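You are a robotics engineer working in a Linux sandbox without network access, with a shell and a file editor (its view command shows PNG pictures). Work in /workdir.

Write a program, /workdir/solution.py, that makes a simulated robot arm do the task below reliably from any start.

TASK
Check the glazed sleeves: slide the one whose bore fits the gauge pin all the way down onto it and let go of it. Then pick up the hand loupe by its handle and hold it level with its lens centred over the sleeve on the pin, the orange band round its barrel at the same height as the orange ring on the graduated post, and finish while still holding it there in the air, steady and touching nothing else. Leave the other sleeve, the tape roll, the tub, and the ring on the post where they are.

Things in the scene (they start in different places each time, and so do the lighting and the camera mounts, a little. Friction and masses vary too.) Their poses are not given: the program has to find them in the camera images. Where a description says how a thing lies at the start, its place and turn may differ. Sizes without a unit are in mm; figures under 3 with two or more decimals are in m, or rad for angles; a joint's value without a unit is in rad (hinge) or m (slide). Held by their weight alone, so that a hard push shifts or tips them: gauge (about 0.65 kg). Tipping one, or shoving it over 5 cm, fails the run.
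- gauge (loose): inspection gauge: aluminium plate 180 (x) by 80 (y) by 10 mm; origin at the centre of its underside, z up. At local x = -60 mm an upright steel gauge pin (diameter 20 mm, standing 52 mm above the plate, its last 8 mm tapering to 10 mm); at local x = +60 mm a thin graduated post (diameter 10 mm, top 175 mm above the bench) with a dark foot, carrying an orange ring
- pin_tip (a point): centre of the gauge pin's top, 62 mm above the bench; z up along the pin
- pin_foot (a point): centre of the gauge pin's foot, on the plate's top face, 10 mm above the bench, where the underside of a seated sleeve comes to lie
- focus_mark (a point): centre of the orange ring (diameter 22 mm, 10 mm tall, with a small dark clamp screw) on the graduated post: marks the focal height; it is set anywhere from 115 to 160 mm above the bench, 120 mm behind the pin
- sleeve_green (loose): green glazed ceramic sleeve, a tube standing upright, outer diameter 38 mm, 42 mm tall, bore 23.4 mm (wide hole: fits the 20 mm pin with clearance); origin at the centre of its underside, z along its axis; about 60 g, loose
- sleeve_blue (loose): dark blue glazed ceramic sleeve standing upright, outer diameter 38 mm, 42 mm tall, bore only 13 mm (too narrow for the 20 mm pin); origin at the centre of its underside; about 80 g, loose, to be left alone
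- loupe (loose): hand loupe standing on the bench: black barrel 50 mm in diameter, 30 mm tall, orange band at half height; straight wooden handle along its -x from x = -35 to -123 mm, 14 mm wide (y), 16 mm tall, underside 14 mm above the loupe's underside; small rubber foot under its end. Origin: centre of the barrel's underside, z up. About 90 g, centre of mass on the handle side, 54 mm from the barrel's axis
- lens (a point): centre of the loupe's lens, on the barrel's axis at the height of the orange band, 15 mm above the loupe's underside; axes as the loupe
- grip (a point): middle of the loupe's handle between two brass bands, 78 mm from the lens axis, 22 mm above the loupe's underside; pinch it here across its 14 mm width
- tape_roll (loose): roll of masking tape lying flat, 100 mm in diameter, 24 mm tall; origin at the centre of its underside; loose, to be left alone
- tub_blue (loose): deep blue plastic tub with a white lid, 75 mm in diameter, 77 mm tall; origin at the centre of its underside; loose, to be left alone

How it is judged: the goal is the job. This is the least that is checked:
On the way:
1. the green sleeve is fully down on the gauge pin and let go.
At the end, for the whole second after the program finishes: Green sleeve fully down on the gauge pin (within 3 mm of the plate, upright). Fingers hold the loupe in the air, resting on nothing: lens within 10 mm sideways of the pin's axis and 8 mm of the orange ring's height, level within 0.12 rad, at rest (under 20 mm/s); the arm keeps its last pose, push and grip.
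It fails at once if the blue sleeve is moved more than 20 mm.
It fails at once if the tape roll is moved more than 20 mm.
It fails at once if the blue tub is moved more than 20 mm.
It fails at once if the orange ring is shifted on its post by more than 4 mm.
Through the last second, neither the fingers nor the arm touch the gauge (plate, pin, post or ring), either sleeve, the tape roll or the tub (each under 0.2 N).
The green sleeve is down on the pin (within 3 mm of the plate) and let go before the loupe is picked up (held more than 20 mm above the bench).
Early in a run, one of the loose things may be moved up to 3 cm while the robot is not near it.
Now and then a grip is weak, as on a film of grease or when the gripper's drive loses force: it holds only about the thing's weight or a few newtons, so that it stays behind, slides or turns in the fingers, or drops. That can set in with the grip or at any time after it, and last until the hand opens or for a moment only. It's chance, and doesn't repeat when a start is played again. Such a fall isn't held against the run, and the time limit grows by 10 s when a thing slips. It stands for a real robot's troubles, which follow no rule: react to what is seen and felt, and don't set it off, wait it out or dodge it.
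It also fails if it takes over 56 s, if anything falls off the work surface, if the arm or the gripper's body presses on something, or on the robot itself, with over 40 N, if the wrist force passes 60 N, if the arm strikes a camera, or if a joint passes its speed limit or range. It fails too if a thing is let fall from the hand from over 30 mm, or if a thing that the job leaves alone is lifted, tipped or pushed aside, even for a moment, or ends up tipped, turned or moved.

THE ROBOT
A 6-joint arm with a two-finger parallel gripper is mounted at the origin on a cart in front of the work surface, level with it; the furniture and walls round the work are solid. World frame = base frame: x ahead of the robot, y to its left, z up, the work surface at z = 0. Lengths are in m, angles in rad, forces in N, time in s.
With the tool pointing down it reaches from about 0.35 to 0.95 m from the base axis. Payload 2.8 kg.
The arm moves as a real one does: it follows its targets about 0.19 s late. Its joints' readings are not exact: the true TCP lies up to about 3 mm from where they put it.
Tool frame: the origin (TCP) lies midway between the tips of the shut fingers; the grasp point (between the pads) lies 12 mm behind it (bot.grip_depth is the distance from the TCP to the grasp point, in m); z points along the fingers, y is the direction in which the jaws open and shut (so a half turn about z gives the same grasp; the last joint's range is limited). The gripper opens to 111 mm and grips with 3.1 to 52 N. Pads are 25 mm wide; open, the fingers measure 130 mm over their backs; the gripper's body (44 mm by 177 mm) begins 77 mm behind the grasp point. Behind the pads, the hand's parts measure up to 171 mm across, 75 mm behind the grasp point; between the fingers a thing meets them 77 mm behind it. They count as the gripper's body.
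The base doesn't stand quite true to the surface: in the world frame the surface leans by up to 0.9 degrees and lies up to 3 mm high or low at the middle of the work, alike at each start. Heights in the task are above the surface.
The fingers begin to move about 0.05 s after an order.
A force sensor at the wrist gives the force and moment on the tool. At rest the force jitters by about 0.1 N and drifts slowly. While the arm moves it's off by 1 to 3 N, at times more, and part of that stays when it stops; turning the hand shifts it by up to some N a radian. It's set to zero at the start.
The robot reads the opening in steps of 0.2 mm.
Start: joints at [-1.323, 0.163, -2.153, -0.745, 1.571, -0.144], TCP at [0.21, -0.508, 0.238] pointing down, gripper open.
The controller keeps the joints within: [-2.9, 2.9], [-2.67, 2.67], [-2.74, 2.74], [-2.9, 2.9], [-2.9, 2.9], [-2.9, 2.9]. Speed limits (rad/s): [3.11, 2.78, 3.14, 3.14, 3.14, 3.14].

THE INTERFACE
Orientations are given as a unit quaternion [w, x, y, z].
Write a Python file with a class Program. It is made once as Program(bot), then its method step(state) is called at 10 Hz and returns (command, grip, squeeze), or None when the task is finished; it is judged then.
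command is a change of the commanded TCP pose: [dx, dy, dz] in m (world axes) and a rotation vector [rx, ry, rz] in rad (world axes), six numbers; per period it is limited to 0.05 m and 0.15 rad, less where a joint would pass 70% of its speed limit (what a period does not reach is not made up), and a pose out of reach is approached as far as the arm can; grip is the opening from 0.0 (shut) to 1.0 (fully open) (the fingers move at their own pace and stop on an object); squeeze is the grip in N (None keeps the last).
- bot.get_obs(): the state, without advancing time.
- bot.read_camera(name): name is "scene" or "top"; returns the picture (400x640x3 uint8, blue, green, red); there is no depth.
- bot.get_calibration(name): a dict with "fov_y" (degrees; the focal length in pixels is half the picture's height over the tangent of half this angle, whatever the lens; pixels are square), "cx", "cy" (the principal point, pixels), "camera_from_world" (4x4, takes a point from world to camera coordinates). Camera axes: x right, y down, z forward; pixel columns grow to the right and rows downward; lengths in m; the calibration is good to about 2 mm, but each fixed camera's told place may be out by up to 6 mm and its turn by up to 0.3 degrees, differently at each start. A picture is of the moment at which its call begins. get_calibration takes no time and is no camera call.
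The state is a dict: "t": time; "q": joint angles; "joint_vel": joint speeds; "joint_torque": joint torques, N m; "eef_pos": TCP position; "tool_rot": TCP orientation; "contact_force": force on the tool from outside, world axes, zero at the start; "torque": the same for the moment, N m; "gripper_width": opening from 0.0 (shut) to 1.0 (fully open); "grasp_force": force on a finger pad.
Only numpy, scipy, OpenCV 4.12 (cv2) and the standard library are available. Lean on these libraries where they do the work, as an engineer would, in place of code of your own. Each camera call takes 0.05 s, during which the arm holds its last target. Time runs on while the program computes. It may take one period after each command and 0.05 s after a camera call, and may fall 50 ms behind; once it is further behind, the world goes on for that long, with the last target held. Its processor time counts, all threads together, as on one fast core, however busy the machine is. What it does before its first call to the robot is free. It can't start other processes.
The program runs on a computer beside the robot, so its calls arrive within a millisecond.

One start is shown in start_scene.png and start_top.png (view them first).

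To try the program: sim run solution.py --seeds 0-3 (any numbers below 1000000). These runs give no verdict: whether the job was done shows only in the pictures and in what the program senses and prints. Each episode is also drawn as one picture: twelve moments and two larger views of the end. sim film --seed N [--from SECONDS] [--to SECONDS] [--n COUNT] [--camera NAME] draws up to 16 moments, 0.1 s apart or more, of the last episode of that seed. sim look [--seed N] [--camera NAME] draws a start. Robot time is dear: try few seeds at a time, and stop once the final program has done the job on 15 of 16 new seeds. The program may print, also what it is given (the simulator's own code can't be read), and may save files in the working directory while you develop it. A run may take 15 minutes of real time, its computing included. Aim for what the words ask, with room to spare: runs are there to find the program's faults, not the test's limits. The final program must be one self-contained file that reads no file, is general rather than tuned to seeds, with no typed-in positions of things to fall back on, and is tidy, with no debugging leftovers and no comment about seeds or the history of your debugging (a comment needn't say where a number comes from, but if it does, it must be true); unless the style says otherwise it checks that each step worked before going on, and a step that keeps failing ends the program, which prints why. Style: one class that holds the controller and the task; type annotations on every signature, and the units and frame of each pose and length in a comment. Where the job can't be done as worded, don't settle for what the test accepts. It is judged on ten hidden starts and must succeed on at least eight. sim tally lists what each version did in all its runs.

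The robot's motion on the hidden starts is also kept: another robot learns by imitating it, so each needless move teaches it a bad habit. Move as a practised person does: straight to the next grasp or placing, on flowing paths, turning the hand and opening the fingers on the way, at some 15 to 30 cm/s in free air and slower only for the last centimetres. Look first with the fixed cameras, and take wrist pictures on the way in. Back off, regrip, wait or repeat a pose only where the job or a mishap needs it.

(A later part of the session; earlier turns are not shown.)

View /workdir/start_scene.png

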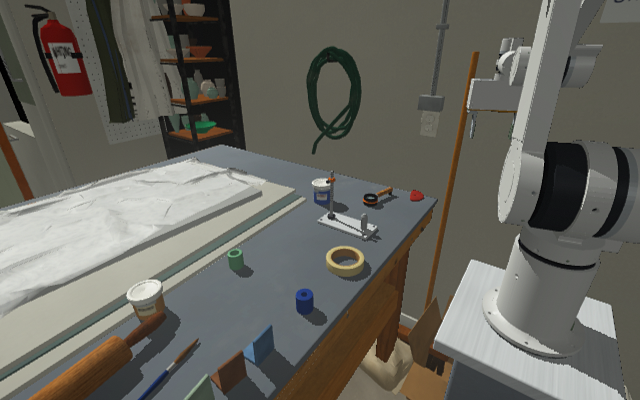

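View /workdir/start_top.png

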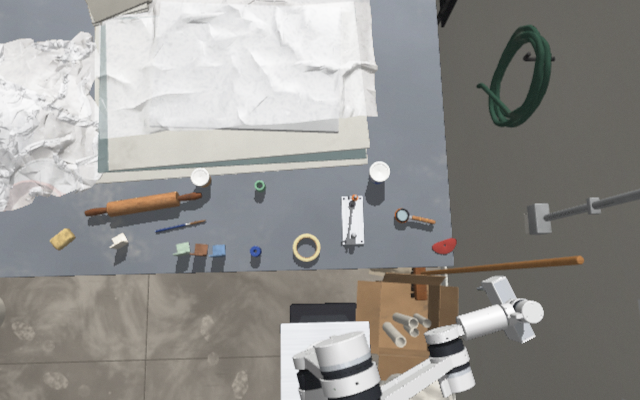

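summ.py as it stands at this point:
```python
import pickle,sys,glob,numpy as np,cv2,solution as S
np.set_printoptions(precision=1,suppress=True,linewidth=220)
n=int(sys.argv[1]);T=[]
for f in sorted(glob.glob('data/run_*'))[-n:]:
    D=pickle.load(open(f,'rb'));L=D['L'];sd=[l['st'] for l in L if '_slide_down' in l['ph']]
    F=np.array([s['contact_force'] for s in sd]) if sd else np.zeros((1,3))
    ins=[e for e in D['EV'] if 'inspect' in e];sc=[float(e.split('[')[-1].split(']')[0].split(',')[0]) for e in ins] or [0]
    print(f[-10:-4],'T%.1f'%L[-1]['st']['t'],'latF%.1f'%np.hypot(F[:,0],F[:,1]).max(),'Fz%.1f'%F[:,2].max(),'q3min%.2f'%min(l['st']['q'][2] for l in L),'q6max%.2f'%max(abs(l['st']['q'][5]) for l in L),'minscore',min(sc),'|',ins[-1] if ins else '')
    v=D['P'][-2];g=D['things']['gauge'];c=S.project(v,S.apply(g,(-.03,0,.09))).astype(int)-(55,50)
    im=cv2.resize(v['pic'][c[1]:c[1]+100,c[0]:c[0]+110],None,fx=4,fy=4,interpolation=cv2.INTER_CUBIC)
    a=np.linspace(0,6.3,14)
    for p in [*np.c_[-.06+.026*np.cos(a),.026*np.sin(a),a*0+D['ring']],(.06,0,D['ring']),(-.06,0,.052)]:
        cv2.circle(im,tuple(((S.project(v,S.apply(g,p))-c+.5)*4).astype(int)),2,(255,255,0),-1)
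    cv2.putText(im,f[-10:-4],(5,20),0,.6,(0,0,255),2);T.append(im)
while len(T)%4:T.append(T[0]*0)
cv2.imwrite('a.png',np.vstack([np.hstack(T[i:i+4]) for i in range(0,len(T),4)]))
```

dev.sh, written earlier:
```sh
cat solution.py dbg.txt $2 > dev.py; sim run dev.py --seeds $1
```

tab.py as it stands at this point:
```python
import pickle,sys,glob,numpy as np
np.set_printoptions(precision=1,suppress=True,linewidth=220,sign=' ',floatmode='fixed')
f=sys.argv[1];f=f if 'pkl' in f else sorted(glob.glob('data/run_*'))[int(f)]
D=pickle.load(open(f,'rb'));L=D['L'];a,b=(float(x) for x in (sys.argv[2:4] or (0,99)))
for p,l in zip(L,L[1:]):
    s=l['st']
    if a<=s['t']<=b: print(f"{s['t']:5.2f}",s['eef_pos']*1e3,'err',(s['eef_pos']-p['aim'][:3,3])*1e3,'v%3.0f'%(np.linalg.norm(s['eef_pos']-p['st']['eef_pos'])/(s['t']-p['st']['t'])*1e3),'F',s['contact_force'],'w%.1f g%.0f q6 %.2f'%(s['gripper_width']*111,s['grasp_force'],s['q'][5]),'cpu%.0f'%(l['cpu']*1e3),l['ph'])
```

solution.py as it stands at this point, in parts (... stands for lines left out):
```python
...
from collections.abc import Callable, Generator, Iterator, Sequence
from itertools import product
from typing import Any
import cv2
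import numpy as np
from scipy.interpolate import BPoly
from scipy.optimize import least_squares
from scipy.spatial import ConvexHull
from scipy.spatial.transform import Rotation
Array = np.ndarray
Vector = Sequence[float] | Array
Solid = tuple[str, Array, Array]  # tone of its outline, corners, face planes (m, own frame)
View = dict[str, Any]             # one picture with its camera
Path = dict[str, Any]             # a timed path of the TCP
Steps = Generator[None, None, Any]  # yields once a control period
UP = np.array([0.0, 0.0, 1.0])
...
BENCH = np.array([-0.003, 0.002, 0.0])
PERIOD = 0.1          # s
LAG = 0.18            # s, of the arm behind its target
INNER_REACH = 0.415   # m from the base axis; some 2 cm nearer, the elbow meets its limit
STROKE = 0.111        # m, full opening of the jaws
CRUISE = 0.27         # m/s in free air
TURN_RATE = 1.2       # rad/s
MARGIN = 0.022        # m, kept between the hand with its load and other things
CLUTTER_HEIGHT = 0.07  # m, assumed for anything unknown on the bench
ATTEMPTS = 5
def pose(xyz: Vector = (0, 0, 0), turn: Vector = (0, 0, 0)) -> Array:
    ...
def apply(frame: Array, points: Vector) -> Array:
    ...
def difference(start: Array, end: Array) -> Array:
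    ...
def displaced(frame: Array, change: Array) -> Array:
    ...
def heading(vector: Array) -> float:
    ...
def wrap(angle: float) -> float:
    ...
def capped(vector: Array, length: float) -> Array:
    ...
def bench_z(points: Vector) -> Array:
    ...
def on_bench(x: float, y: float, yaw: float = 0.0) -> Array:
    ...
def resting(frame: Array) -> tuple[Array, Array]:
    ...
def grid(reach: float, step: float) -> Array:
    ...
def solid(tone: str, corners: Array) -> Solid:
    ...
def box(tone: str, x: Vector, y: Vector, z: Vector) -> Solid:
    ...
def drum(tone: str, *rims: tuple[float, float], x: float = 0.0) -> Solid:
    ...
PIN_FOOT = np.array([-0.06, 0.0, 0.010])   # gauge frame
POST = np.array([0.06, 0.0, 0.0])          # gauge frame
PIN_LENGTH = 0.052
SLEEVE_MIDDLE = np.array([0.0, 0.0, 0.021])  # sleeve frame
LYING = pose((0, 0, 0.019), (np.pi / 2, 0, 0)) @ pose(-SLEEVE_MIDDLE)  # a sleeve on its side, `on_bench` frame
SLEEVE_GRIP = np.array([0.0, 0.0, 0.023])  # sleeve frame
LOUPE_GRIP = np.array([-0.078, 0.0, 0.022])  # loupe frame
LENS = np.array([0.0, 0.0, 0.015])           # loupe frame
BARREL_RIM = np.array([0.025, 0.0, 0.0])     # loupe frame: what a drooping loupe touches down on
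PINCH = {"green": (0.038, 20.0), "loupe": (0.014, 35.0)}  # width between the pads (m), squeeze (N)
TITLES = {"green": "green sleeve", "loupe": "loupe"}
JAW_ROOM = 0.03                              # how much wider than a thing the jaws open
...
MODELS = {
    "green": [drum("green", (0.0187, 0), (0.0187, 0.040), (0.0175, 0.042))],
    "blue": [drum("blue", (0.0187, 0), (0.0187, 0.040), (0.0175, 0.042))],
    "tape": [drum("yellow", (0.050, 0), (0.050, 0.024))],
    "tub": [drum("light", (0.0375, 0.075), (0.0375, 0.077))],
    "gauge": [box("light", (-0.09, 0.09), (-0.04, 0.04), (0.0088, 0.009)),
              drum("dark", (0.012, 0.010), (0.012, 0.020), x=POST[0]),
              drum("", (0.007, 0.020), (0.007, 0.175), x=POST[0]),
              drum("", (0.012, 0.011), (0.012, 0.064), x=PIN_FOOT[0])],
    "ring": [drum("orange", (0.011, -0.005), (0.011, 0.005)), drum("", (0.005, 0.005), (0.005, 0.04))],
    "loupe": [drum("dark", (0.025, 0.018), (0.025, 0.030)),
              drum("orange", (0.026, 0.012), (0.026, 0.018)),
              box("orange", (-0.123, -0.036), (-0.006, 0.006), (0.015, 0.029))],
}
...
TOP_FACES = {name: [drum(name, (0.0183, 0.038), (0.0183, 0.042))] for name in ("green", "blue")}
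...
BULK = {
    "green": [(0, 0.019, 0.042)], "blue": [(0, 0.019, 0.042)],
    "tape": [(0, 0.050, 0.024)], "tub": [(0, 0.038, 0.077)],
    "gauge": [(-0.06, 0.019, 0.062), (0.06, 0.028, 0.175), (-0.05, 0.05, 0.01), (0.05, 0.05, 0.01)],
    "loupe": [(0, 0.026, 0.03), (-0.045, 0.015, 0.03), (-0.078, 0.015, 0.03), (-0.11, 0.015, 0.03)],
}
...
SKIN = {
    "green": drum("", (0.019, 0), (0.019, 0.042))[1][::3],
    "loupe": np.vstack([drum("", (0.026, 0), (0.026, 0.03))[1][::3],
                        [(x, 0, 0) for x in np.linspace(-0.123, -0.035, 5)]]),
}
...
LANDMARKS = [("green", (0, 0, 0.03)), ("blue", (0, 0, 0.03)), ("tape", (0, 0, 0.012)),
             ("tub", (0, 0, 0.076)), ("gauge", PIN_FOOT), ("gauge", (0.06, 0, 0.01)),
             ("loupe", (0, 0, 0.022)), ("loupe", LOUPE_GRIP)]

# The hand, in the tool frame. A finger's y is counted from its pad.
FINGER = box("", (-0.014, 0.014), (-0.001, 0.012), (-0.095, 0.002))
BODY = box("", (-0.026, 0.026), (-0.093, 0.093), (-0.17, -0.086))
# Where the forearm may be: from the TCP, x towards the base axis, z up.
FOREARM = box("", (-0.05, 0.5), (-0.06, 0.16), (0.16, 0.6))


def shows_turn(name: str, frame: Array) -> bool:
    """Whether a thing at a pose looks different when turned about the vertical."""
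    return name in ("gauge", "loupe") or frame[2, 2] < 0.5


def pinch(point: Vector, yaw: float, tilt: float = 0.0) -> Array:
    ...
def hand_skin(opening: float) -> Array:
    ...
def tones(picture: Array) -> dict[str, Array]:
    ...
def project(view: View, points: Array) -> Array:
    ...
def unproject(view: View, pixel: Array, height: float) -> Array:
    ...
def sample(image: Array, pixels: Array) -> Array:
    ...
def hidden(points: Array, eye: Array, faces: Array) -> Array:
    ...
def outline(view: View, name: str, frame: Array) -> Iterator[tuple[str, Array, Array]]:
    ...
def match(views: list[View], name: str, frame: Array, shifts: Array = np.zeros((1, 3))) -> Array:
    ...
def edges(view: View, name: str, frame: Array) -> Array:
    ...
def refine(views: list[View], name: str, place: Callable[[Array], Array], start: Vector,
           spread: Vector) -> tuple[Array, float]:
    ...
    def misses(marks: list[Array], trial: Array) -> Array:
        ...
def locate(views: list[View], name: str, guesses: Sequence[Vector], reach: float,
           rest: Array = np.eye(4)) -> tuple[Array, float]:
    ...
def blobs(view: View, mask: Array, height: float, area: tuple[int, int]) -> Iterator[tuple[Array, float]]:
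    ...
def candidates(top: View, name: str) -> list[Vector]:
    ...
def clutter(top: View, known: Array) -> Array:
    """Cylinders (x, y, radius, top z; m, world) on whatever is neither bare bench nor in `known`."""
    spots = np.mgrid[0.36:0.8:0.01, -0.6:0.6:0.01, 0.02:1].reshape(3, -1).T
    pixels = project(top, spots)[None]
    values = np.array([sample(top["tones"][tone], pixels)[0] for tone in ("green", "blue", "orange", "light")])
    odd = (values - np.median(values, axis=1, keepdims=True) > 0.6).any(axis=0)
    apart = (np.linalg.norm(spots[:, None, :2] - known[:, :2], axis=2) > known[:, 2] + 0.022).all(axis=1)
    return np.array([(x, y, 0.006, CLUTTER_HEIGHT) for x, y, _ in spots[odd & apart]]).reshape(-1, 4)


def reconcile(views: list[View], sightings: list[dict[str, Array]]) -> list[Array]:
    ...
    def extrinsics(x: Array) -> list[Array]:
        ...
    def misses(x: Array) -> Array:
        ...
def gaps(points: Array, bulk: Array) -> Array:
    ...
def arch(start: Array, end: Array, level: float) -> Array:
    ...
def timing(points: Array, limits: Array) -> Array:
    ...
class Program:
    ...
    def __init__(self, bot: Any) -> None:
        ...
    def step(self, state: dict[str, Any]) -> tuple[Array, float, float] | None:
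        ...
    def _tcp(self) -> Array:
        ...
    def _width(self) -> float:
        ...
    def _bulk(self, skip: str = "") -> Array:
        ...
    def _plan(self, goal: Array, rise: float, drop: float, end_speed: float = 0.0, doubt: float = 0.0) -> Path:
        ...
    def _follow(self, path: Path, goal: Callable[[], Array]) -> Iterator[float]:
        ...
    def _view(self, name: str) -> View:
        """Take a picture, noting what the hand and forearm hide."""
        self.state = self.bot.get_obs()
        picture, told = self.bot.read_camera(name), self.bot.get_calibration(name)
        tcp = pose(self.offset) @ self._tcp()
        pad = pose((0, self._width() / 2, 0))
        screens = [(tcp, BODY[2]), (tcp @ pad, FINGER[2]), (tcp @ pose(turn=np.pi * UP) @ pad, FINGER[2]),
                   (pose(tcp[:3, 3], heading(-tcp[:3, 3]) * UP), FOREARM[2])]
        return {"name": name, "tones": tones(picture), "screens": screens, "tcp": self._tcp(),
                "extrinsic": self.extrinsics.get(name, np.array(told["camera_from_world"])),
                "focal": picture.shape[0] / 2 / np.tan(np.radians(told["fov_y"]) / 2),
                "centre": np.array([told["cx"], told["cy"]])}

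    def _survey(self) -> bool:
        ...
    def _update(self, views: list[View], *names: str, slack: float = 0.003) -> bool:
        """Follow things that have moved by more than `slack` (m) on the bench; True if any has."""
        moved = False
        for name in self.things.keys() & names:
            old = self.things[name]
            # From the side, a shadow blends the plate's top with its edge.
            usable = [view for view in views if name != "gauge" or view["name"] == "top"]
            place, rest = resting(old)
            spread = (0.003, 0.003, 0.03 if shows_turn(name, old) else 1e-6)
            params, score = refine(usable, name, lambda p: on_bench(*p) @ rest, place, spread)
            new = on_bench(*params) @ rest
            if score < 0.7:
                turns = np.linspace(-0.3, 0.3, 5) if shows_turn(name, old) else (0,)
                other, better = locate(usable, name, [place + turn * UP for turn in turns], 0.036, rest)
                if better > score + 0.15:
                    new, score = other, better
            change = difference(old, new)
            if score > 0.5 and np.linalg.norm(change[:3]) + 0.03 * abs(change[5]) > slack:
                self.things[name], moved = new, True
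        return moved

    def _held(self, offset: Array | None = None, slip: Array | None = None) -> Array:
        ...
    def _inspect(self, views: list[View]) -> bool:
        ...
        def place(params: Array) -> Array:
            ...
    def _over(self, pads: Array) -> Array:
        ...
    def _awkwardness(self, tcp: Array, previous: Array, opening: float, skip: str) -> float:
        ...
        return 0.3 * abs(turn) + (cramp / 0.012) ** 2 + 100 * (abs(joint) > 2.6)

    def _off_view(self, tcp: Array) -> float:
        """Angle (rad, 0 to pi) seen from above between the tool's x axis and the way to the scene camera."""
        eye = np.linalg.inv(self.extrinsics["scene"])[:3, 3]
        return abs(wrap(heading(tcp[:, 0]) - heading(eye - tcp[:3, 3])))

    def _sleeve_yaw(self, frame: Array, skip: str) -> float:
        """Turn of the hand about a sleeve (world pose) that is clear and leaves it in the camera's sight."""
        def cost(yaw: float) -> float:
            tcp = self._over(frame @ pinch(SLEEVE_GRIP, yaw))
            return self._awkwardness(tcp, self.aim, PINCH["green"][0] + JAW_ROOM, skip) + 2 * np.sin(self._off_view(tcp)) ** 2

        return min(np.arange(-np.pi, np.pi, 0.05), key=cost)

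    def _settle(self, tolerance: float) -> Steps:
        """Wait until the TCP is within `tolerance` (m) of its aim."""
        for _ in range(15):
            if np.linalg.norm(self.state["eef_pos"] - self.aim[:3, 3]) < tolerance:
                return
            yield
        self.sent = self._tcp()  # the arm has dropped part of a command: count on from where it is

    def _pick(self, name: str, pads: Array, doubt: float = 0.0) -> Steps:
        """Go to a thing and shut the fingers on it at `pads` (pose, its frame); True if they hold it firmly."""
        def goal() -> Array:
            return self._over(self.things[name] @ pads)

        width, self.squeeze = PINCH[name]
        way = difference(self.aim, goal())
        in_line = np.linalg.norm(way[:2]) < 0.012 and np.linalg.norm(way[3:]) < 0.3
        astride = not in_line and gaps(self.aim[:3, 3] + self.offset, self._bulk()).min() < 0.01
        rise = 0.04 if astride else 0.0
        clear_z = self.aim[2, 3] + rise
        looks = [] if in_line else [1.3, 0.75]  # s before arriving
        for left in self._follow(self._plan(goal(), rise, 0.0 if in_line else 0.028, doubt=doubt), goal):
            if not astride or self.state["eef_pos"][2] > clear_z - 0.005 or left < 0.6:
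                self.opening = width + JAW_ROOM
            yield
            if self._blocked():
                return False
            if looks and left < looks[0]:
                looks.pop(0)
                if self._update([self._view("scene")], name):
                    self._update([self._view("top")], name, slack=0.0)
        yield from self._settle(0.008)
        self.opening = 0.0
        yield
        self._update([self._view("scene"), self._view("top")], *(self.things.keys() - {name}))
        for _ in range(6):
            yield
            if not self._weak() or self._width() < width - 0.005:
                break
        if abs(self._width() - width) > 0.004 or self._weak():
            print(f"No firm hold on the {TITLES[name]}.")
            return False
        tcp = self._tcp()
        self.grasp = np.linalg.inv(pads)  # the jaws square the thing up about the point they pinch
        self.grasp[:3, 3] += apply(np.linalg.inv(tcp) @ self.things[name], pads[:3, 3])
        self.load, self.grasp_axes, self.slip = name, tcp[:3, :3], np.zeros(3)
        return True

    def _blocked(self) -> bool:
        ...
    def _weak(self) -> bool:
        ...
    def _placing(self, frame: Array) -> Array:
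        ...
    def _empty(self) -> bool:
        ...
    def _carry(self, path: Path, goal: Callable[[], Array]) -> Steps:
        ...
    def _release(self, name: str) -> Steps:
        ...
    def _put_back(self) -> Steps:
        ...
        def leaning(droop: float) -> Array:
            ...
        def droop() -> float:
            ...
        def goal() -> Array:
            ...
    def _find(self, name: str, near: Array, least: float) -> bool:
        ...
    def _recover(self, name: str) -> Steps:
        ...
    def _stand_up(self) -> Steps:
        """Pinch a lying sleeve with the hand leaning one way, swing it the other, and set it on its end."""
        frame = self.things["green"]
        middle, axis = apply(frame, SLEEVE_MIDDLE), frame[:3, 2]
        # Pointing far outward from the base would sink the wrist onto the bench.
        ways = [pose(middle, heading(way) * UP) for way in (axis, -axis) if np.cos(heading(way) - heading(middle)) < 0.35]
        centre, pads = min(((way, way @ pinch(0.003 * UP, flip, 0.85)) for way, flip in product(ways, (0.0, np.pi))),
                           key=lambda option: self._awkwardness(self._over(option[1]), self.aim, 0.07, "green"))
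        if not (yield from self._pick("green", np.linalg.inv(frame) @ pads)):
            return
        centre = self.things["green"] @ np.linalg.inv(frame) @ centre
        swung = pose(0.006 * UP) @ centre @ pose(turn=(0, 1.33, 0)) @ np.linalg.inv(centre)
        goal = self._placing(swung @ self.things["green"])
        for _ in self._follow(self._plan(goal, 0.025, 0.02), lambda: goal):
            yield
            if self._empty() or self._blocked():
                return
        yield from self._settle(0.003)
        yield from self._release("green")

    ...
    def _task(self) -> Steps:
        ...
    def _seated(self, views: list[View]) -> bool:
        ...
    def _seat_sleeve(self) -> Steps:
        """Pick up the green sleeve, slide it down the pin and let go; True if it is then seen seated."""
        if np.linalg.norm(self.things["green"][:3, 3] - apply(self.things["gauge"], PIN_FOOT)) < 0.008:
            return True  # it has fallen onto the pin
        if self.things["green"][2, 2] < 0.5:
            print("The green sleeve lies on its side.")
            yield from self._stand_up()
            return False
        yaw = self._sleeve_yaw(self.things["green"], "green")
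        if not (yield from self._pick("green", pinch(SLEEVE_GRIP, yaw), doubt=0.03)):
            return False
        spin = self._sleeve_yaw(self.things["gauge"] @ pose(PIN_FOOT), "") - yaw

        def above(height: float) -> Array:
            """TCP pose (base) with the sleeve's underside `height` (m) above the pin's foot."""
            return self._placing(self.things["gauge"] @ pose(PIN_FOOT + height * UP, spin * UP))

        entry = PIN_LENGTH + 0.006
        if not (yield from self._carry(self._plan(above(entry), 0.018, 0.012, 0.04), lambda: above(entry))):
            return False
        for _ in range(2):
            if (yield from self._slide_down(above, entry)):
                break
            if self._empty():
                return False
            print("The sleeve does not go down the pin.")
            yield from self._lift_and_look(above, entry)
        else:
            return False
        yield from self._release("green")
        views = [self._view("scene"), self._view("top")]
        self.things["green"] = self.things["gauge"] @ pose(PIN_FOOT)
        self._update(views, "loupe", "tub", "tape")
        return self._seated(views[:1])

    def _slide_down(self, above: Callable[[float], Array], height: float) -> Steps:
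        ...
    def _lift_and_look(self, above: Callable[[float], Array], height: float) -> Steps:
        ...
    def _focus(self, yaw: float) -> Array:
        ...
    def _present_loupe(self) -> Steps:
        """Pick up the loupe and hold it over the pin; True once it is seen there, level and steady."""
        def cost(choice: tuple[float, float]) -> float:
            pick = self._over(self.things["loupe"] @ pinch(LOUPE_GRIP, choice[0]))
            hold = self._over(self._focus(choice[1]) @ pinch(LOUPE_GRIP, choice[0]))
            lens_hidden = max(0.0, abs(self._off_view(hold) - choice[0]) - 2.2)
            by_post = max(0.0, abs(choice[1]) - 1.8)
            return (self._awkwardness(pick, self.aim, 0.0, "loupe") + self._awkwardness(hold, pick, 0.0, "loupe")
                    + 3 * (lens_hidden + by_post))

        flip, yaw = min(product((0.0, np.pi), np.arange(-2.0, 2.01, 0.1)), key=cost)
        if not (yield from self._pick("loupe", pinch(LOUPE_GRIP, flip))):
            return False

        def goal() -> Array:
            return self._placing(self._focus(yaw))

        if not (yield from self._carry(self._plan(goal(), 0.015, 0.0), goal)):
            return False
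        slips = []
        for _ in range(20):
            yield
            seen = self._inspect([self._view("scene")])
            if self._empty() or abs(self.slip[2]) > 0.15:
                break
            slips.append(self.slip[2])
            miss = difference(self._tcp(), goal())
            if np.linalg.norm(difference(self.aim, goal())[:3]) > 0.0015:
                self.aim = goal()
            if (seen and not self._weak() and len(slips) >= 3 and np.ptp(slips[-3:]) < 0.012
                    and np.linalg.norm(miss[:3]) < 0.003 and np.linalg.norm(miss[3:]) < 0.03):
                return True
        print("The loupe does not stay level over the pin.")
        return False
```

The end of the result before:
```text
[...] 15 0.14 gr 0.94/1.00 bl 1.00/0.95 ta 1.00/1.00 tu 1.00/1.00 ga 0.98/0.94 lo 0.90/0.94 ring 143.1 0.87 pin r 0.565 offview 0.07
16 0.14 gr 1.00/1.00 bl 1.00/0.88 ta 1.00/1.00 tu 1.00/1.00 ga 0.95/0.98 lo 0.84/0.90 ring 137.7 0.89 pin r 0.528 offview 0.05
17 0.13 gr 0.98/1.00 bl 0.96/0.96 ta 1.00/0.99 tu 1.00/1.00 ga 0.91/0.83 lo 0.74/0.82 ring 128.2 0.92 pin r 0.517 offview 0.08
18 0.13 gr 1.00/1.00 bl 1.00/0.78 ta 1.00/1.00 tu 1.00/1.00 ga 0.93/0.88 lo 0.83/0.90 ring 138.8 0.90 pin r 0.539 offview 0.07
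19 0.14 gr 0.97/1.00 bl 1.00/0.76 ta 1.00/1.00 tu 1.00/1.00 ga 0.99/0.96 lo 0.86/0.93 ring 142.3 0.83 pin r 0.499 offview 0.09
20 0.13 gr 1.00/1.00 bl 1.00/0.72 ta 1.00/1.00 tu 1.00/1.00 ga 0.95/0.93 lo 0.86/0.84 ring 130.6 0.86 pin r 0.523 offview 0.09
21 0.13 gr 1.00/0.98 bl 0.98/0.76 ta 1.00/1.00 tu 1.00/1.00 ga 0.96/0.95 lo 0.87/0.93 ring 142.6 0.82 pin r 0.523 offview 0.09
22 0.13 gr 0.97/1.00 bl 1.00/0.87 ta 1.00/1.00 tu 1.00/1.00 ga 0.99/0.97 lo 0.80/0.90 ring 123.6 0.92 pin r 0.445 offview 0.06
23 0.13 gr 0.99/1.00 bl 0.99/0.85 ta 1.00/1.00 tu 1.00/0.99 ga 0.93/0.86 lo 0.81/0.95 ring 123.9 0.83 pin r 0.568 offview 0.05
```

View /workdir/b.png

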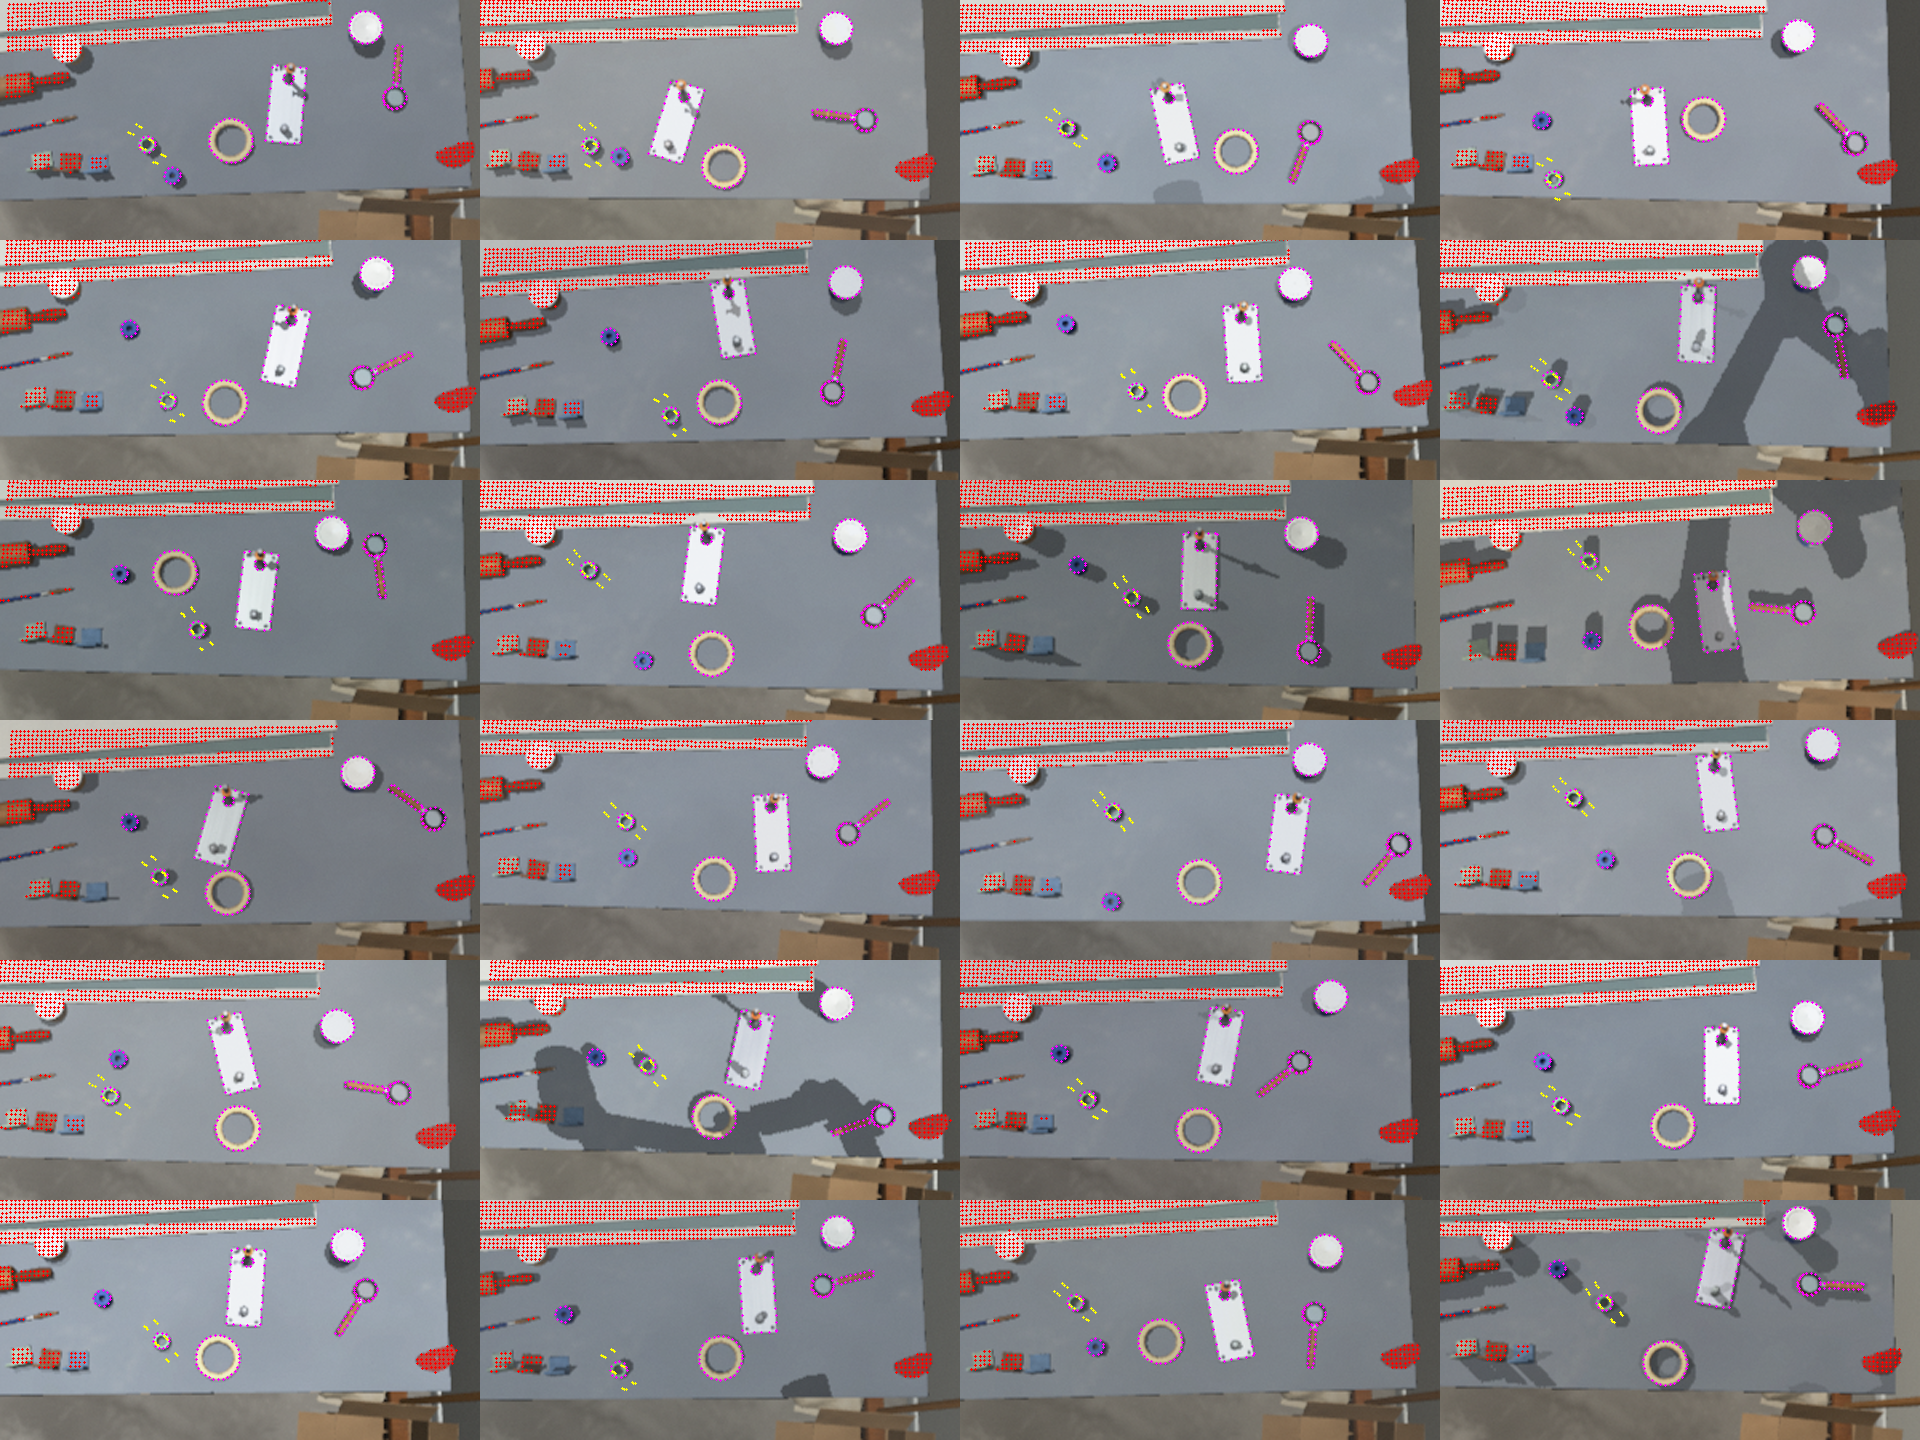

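```bash
cd /workdir; python - <<'E'
s=open('solution.py').read()
def rep(a,b):
    global s
    assert s.count(a)==1,a
    s=s.replace(a,b)
rep('''    values = np.array([sample(top["tones"][tone], pixels)[0] for tone in ("green", "blue", "orange", "light")])
    odd = (values - np.median(values, axis=1, keepdims=True) > 0.6).any(axis=0)
''','''    odd = np.zeros(len(spots), bool)
    for tone, excess in (("green", 0.6), ("blue", 0.25), ("orange", 0.6), ("light", 0.6)):
        values = sample(top["tones"][tone], pixels)[0]
        odd |= values > np.median(values) + excess
''')
rep('''# Where the forearm may be: from the TCP, x towards the base axis, z up.
FOREARM = box("", (-0.05, 0.5), (-0.06, 0.16), (0.16, 0.6))
''','''# Where the wrist link and the rest of the arm may be: from the TCP, x back along the arm, z up.
ARM = [box("", (-0.045, 0.2), (-0.05, 0.05), (0.16, 0.3)), box("", (0.155, 0.5), (-0.08, 0.16), (0.16, 0.65))]
''')
rep('''        screens = [(tcp, BODY[2]), (tcp @ pad, FINGER[2]), (tcp @ pose(turn=np.pi * UP) @ pad, FINGER[2]),
                   (pose(tcp[:3, 3], heading(-tcp[:3, 3]) * UP), FOREARM[2])]
''','''        arm = pose(tcp[:3, 3], (self.state["q"][0] + np.pi) * UP)
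        screens = [(tcp, BODY[2]), (tcp @ pad, FINGER[2]), (tcp @ pose(turn=np.pi * UP) @ pad, FINGER[2]),
                   *((arm, faces) for _, _, faces in ARM)]
''')
rep('hand and forearm hide','hand and arm hide')
rep('''    def _pick(self, name: str, pads: Array, doubt: float = 0.0) -> Steps:
        """Go to a thing and shut the fingers on it at `pads` (pose, its frame); True if they hold it firmly."""
''','''    def _pick(self, name: str, choose: Callable[[], Array], doubt: float = 0.0) -> Steps:
        """Go to a thing and shut the fingers on it; True if they hold it firmly.

        `choose` gives the pads' pose in the thing's frame, and is asked again if things move."""
        pads = choose()

''')
rep('''                if self._update([self._view("scene")], name):
                    self._update([self._view("top")], name, slack=0.0)
''','''                views = [self._view("scene")]
                if self._update(views, name):
                    self._update([self._view("top")], name, slack=0.0)
                    pads = choose()
                if name == "green" and self._update(views, "blue", "tape", slack=0.008):
                    pads = choose()
''')
rep('self._pick("loupe", pinch(LOUPE_GRIP, flip))','self._pick("loupe", lambda: pinch(LOUPE_GRIP, flip))')
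rep('self._pick("green", np.linalg.inv(frame) @ pads)','self._pick("green", lambda: np.linalg.inv(frame) @ pads)')
rep('''        yaw = self._sleeve_yaw(self.things["green"], "green")
        if not (yield from self._pick("green", pinch(SLEEVE_GRIP, yaw), doubt=0.03)):
            return False
        spin = self._sleeve_yaw(self.things["gauge"] @ pose(PIN_FOOT), "") - yaw
''','''        if not (yield from self._pick("green", lambda: self._sleeve_pinch(self.things["green"]), doubt=0.03)):
            return False
        spin = heading((self._sleeve_pinch(self.things["gauge"] @ pose(PIN_FOOT)) @ self.grasp)[:, 0])
''')
i=s.index('    def _sleeve_yaw');j=s.index('    def _settle')
s=s[:i]+'''    def _sleeve_pinch(self, frame: Array) -> Array:
        """Pads' pose on a sleeve standing at a world pose (its frame): clear, and leaving it in sight."""
        def cost(pads: Array) -> float:
            tcp = self._over(frame @ pads)
            return (self._awkwardness(tcp, self.aim, PINCH["green"][0] + JAW_ROOM, "green")
                    + 2 * np.sin(self._off_view(tcp)) ** 2)

        return min((pinch(SLEEVE_GRIP, yaw) for yaw in np.arange(-np.pi, np.pi, 0.08)), key=cost)

'''+s[j:]
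open('solution.py','w').write(s)
E
cat > t7.py <<'E'
import pickle,glob,time,numpy as np,solution as S
from scipy.spatial.transform import Rotation as R
rng=np.random.default_rng(0)
for f in sorted(glob.glob('data/run_*'))[1:13]:
    D=pickle.load(open(f,'rb'));P=D['P'];L=D['L'];out=f[-10:-4]
    idx=[i for i,v in enumerate(P) if v['name']=='top' and len(v['draw'])>=3]
    for name,i in (('gauge',idx[0]),('loupe',idx[0]),('loupe',idx[1])):
        views=[]
        for v in P[i-1:i+1]:
            st=min((l['st'] for l in L),key=lambda s:abs(s['t']-v['t']))
            class B:
                get_obs=lambda s:st; read_camera=lambda s,n:v['pic']
                get_calibration=lambda s,n:dict(camera_from_world=v['extrinsic'],fov_y=np.degrees(2*np.arctan(200/v['focal'])),cx=v['centre'][0],cy=v['centre'][1])
            p=S.Program(B());views.append(p._view(v['name']))
        true=dict(P[i]['draw']).get(name)
        if true is None: continue
        E=[];t=time.process_time()
        for k in range(10):
            a=rng.uniform(0,6.3);d=[0,.004,.006,.008,.012,.016,.02,.025,.03,.03][k]
            p.things={name:S.on_bench(*(S.resting(true)[0]+(d*np.cos(a),d*np.sin(a),rng.uniform(-.15,.15)*(k>4))))};p._update(views,name)
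            q=S.PIN_FOOT if name=='gauge' else S.LOUPE_GRIP
            E.append(np.linalg.norm(S.apply(p.things[name],q)-S.apply(true,q))*1e3)
        out+=f' | {name} n={[sum(len(x[1]) for x in S.outline(v,name,true)) for v in views]} err0 {E[0]:.1f} med {np.median(E):.1f} max {max(E):.1f} {(time.process_time()-t)*100:.0f}ms'
    print(out)
E
python t7.py
```

```text
266083 | gauge n=[0, 104] err0 0.0 med 0.0 max 0.4 12ms | loupe n=[0, 129] err0 0.0 med 0.0 max 0.8 21ms | loupe n=[0, 129] err0 0.0 med 0.0 max 0.9 21ms
819968 | gauge n=[26, 92] err0 0.0 med 0.2 max 0.4 12ms | loupe n=[0, 133] err0 0.0 med 0.2 max 1.6 25ms | loupe n=[45, 133] err0 0.0 med 0.5 max 0.8 22ms
280034 | gauge n=[0, 104] err0 0.0 med 0.0 max 0.6 12ms | loupe n=[0, 131] err0 0.0 med 0.0 max 0.8 23ms | loupe n=[0, 131] err0 0.0 med 0.1 max 0.5 21ms
798528 | gauge n=[0, 104] err0 0.0 med 0.1 max 10.6 11ms | loupe n=[0, 128] err0 0.0 med 0.0 max 1.4 21ms | loupe n=[0, 128] err0 0.0 med 0.0 max 1.5 21ms
701864 | gauge n=[0, 105] err0 0.0 med 0.0 max 0.4 13ms | loupe n=[0, 127] err0 0.0 med 0.4 max 1.9 23ms | loupe n=[14, 127] err0 0.0 med 0.3 max 1.3 22ms
042222 | gauge n=[52, 70] err0 0.0 med 0.6 max 12.0 10ms | loupe n=[0, 129] err0 0.0 med 0.1 max 3.2 21ms | loupe n=[0, 129] err0 0.0 med 0.0 max 1.8 21ms
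550825 | gauge n=[0, 105] err0 0.0 med 0.0 max 0.7 12ms | loupe n=[0, 128] err0 0.0 med 0.2 max 1.4 21ms | loupe n=[30, 128] err0 0.0 med 0.4 max 0.9 23ms
662485 | gauge n=[0, 105] err0 0.0 med 0.0 max 5.6 11ms | loupe n=[0, 131] err0 0.0 med 0.1 max 1.3 21ms | loupe n=[0, 108] err0 0.0 med 0.4 max 2.0 21ms
931104 | gauge n=[4, 104] err0 0.0 med 0.0 max 4.8 11ms | loupe n=[0, 128] err0 0.0 med 0.0 max 0.8 20ms | loupe n=[0, 128] err0 0.0 med 0.0 max 1.0 21ms
950609 | gauge n=[0, 105] err0 0.0 med 0.0 max 0.4 12ms | loupe n=[0, 128] err0 0.0 med 0.1 max 1.0 25ms | loupe n=[29, 128] err0 0.0 med 0.3 max 1.5 22ms
510606 | gauge n=[0, 104] err0 0.0 med 0.1 max 0.5 13ms | loupe n=[0, 126] err0 0.0 med 0.0 max 1.5 21ms | loupe n=[44, 126] err0 0.0 med 0.3 max 0.7 23ms
548368 | gauge n=[26, 92] err0 0.0 med 0.2 max 12.8 11ms | loupe n=[0, 133] err0 0.0 med 0.2 max 1.4 26ms | loupe n=[0, 133] err0 0.0 med 0.2 max 1.5 23ms
```

```bash
cd /workdir; python - <<'E'
s=open('solution.py').read()
def rep(a,b):
    global s
    assert s.count(a)==1,a
    s=s.replace(a,b)
rep('''            if score < 0.7:
''','''            sure, gain = (0.93, 0.04) if name == "gauge" else (0.7, 0.15)  # a plate moved lengthwise still matches well
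            if score < sure:
''')
rep('if better > score + 0.15:','if better > score + gain:')
open('solution.py','w').write(s)
E
python t7.py | cut -d'|' -f1,2; sed -i "s/yield from s._pick('green',pinch(SLEEVE_GRIP,yaw))/yield from s._pick('green',lambda:pinch(SLEEVE_GRIP,yaw))/" fC.txt; (cat fC.txt; echo "AZ=1.65;STOP=1") > f1.txt; sh dev.sh 10 f1.txt; sh dev.sh 101 | grep -v drawn;  sh dev.sh 111-112 | grep -v drawn; sh dev.sh 103 | grep -v drawn; python summ.py 4
```

View /workdir/a.png

```text
266083 | gauge n=[0, 104] err0 0.0 med 0.0 max 0.4 12ms 
819968 | gauge n=[26, 92] err0 0.0 med 0.2 max 0.4 11ms 
280034 | gauge n=[0, 104] err0 0.0 med 0.0 max 0.6 16ms 
798528 | gauge n=[0, 104] err0 0.0 med 0.0 max 0.6 12ms 
701864 | gauge n=[0, 105] err0 0.0 med 0.0 max 0.4 12ms 
042222 | gauge n=[52, 70] err0 0.0 med 0.6 max 1.5 12ms 
550825 | gauge n=[0, 105] err0 0.0 med 0.0 max 0.7 12ms 
662485 | gauge n=[0, 105] err0 0.0 med 0.0 max 0.5 12ms 
931104 | gauge n=[4, 104] err0 0.0 med 0.0 max 0.7 12ms 
950609 | gauge n=[0, 105] err0 0.0 med 0.0 max 0.4 12ms 
510606 | gauge n=[0, 104] err0 0.0 med 0.1 max 0.5 12ms 
548368 | gauge n=[26, 92] err0 0.0 med 0.2 max 0.5 11ms 
seed 10: ran (16.88 s, 0.38 s of it while the program computed)
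  peaks (forces smoothed over 0.04 s; joint_speed as a share of its limit): {'wrist_N': 1.57, 'joint_speed': 0.37}
  printed:
    The green sleeve lies on its side.
    Giving up: test over: upright
    /workdir/data/run_1799216283036127806.pkl
    0.05 survey True {'green': [492.0, 318.0], 'blue': [616.0, 345.0], 'tape': [452.0, 94.0], 'tub': [689.0, -212.0], 'gauge': [544.0, -103.0], 'loupe': [500.0, -284.0]} ring 138.9
    4.88 MOVED loupe [-14.5   9.4  -0.    0.   -0.   -8.4] [-0.2] [72.8]
    9.84 find green True [487.7 331.2  17. ] up 0.0 [1.0, 0.85]
    15.35 find green True [504.3 319.5  -2. ] up 1.0 [1.0, 0.0]
seed 10 drawn, picture: /workdir/pics/film_59_10.png
1 run
seed 101: ran (17.74 s, 0.19 s of it while the program computed)
  peaks (forces smoothed over 0.04 s; joint_speed as a share of its limit): {'wrist_N': 10.0, 'joint_speed': 0.38}
  printed:
    /workdir/data/run_1799216310761026789.pkl
    0.05 survey True {'green': [380.0, 306.0], 'blue': [514.0, 340.0], 'tape': [529.0, -32.0], 'tub': [719.0, -245.0], 'gauge': [510.0, 94.0], 'loupe': [479.0, -385.0]} ring 158.7
    3.23 MOVED green [-23.7 -16.3  -0.   -0.    0.    0. ] [4.9] [99.3]
    3.28 MOVED green [-0.1  0.  -0.  -0.   0.   0. ] [100.] [100.]
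1 run
seed 111: ran (16.0 s, 0.25 s of it while the program computed)
  peaks (forces smoothed over 0.04 s; joint_speed as a share of its limit): {'wrist_N': 9.4, 'joint_speed': 0.4}
  printed:
    /workdir/data/run_1799216336826005969.pkl
    0.05 survey True {'green': [615.0, 249.0], 'blue': [434.0, 243.0], 'tape': [463.0, 111.0], 'tub': [671.0, -261.0], 'gauge': [496.0, -37.0], 'loupe': [486.0, -234.0]} ring 149.3
    4.78 MOVED loupe [25.7 -7.3  0.1  0.  -0.  -0.4] [1.8] [75.8]
    7.94 WEAK green 3.3
seed 112: ran (17.67 s, 0.32 s of it while the program computed)
  peaks (forces smoothed over 0.04 s; joint_speed as a share of its limit): {'wrist_N': 9.64, 'joint_speed': 0.23}
  printed:
    /workdir/data/run_1799216346095136461.pkl
    0.05 survey True {'green': [447.0, 233.0], 'blue': [575.0, 303.0], 'tape': [412.0, 80.0], 'tub': [674.0, -220.0], 'gauge': [569.0, 93.0], 'loupe': [575.0, -397.0]} ring 118.4
    4.49 MOVED loupe [28.2  6.   0.1 -0.  -0.   0.4] [-7.4] [90.]
2 run
seed 103: ran (16.27 s, 0.27 s of it while the program computed)
  peaks (forces smoothed over 0.04 s; joint_speed as a share of its limit): {'wrist_N': 8.35, 'joint_speed': 0.39}
  printed:
    /workdir/data/run_1799216370436123082.pkl
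    0.05 survey True {'green': [506.0, 320.0], 'blue': [426.0, 227.0], 'tape': [456.0, -65.0], 'tub': [702.0, -234.0], 'gauge': [521.0, 77.0], 'loupe': [499.0, -236.0]} ring 153.4
    4.91 MOVED loupe [15.2 21.   0.   0.   0.  -2.2] [4.2] [83.6]
1 run
026789 T16.3 latF1.7 Fz0.6 q3min-2.62 q6max1.97 minscore 0.72 | 16.29 inspect loupe True off [2.7 4.1] slip [ 0.7  0.6 12.1] [0.77]
005969 T14.6 latF1.3 Fz0.3 q3min-2.60 q6max1.61 minscore 0.86 | 14.55 inspect loupe True off [-2.8 -1. ] slip [ 0.4 -0.1 -5.7] [0.9]
136461 T16.2 latF2.3 Fz0.7 q3min-2.62 q6max2.08 minscore 0.48 | 16.22 inspect loupe True off [2.5 2.6] slip [ 1.2 -0.3  0.6] [0.82]
123082 T14.8 latF1.3 Fz0.5 q3min-2.57 q6max1.43 minscore 0.73 | 14.82 inspect loupe True off [-0.9  3.7] slip [ 0.3  1.2 14.5] [0.87]
```

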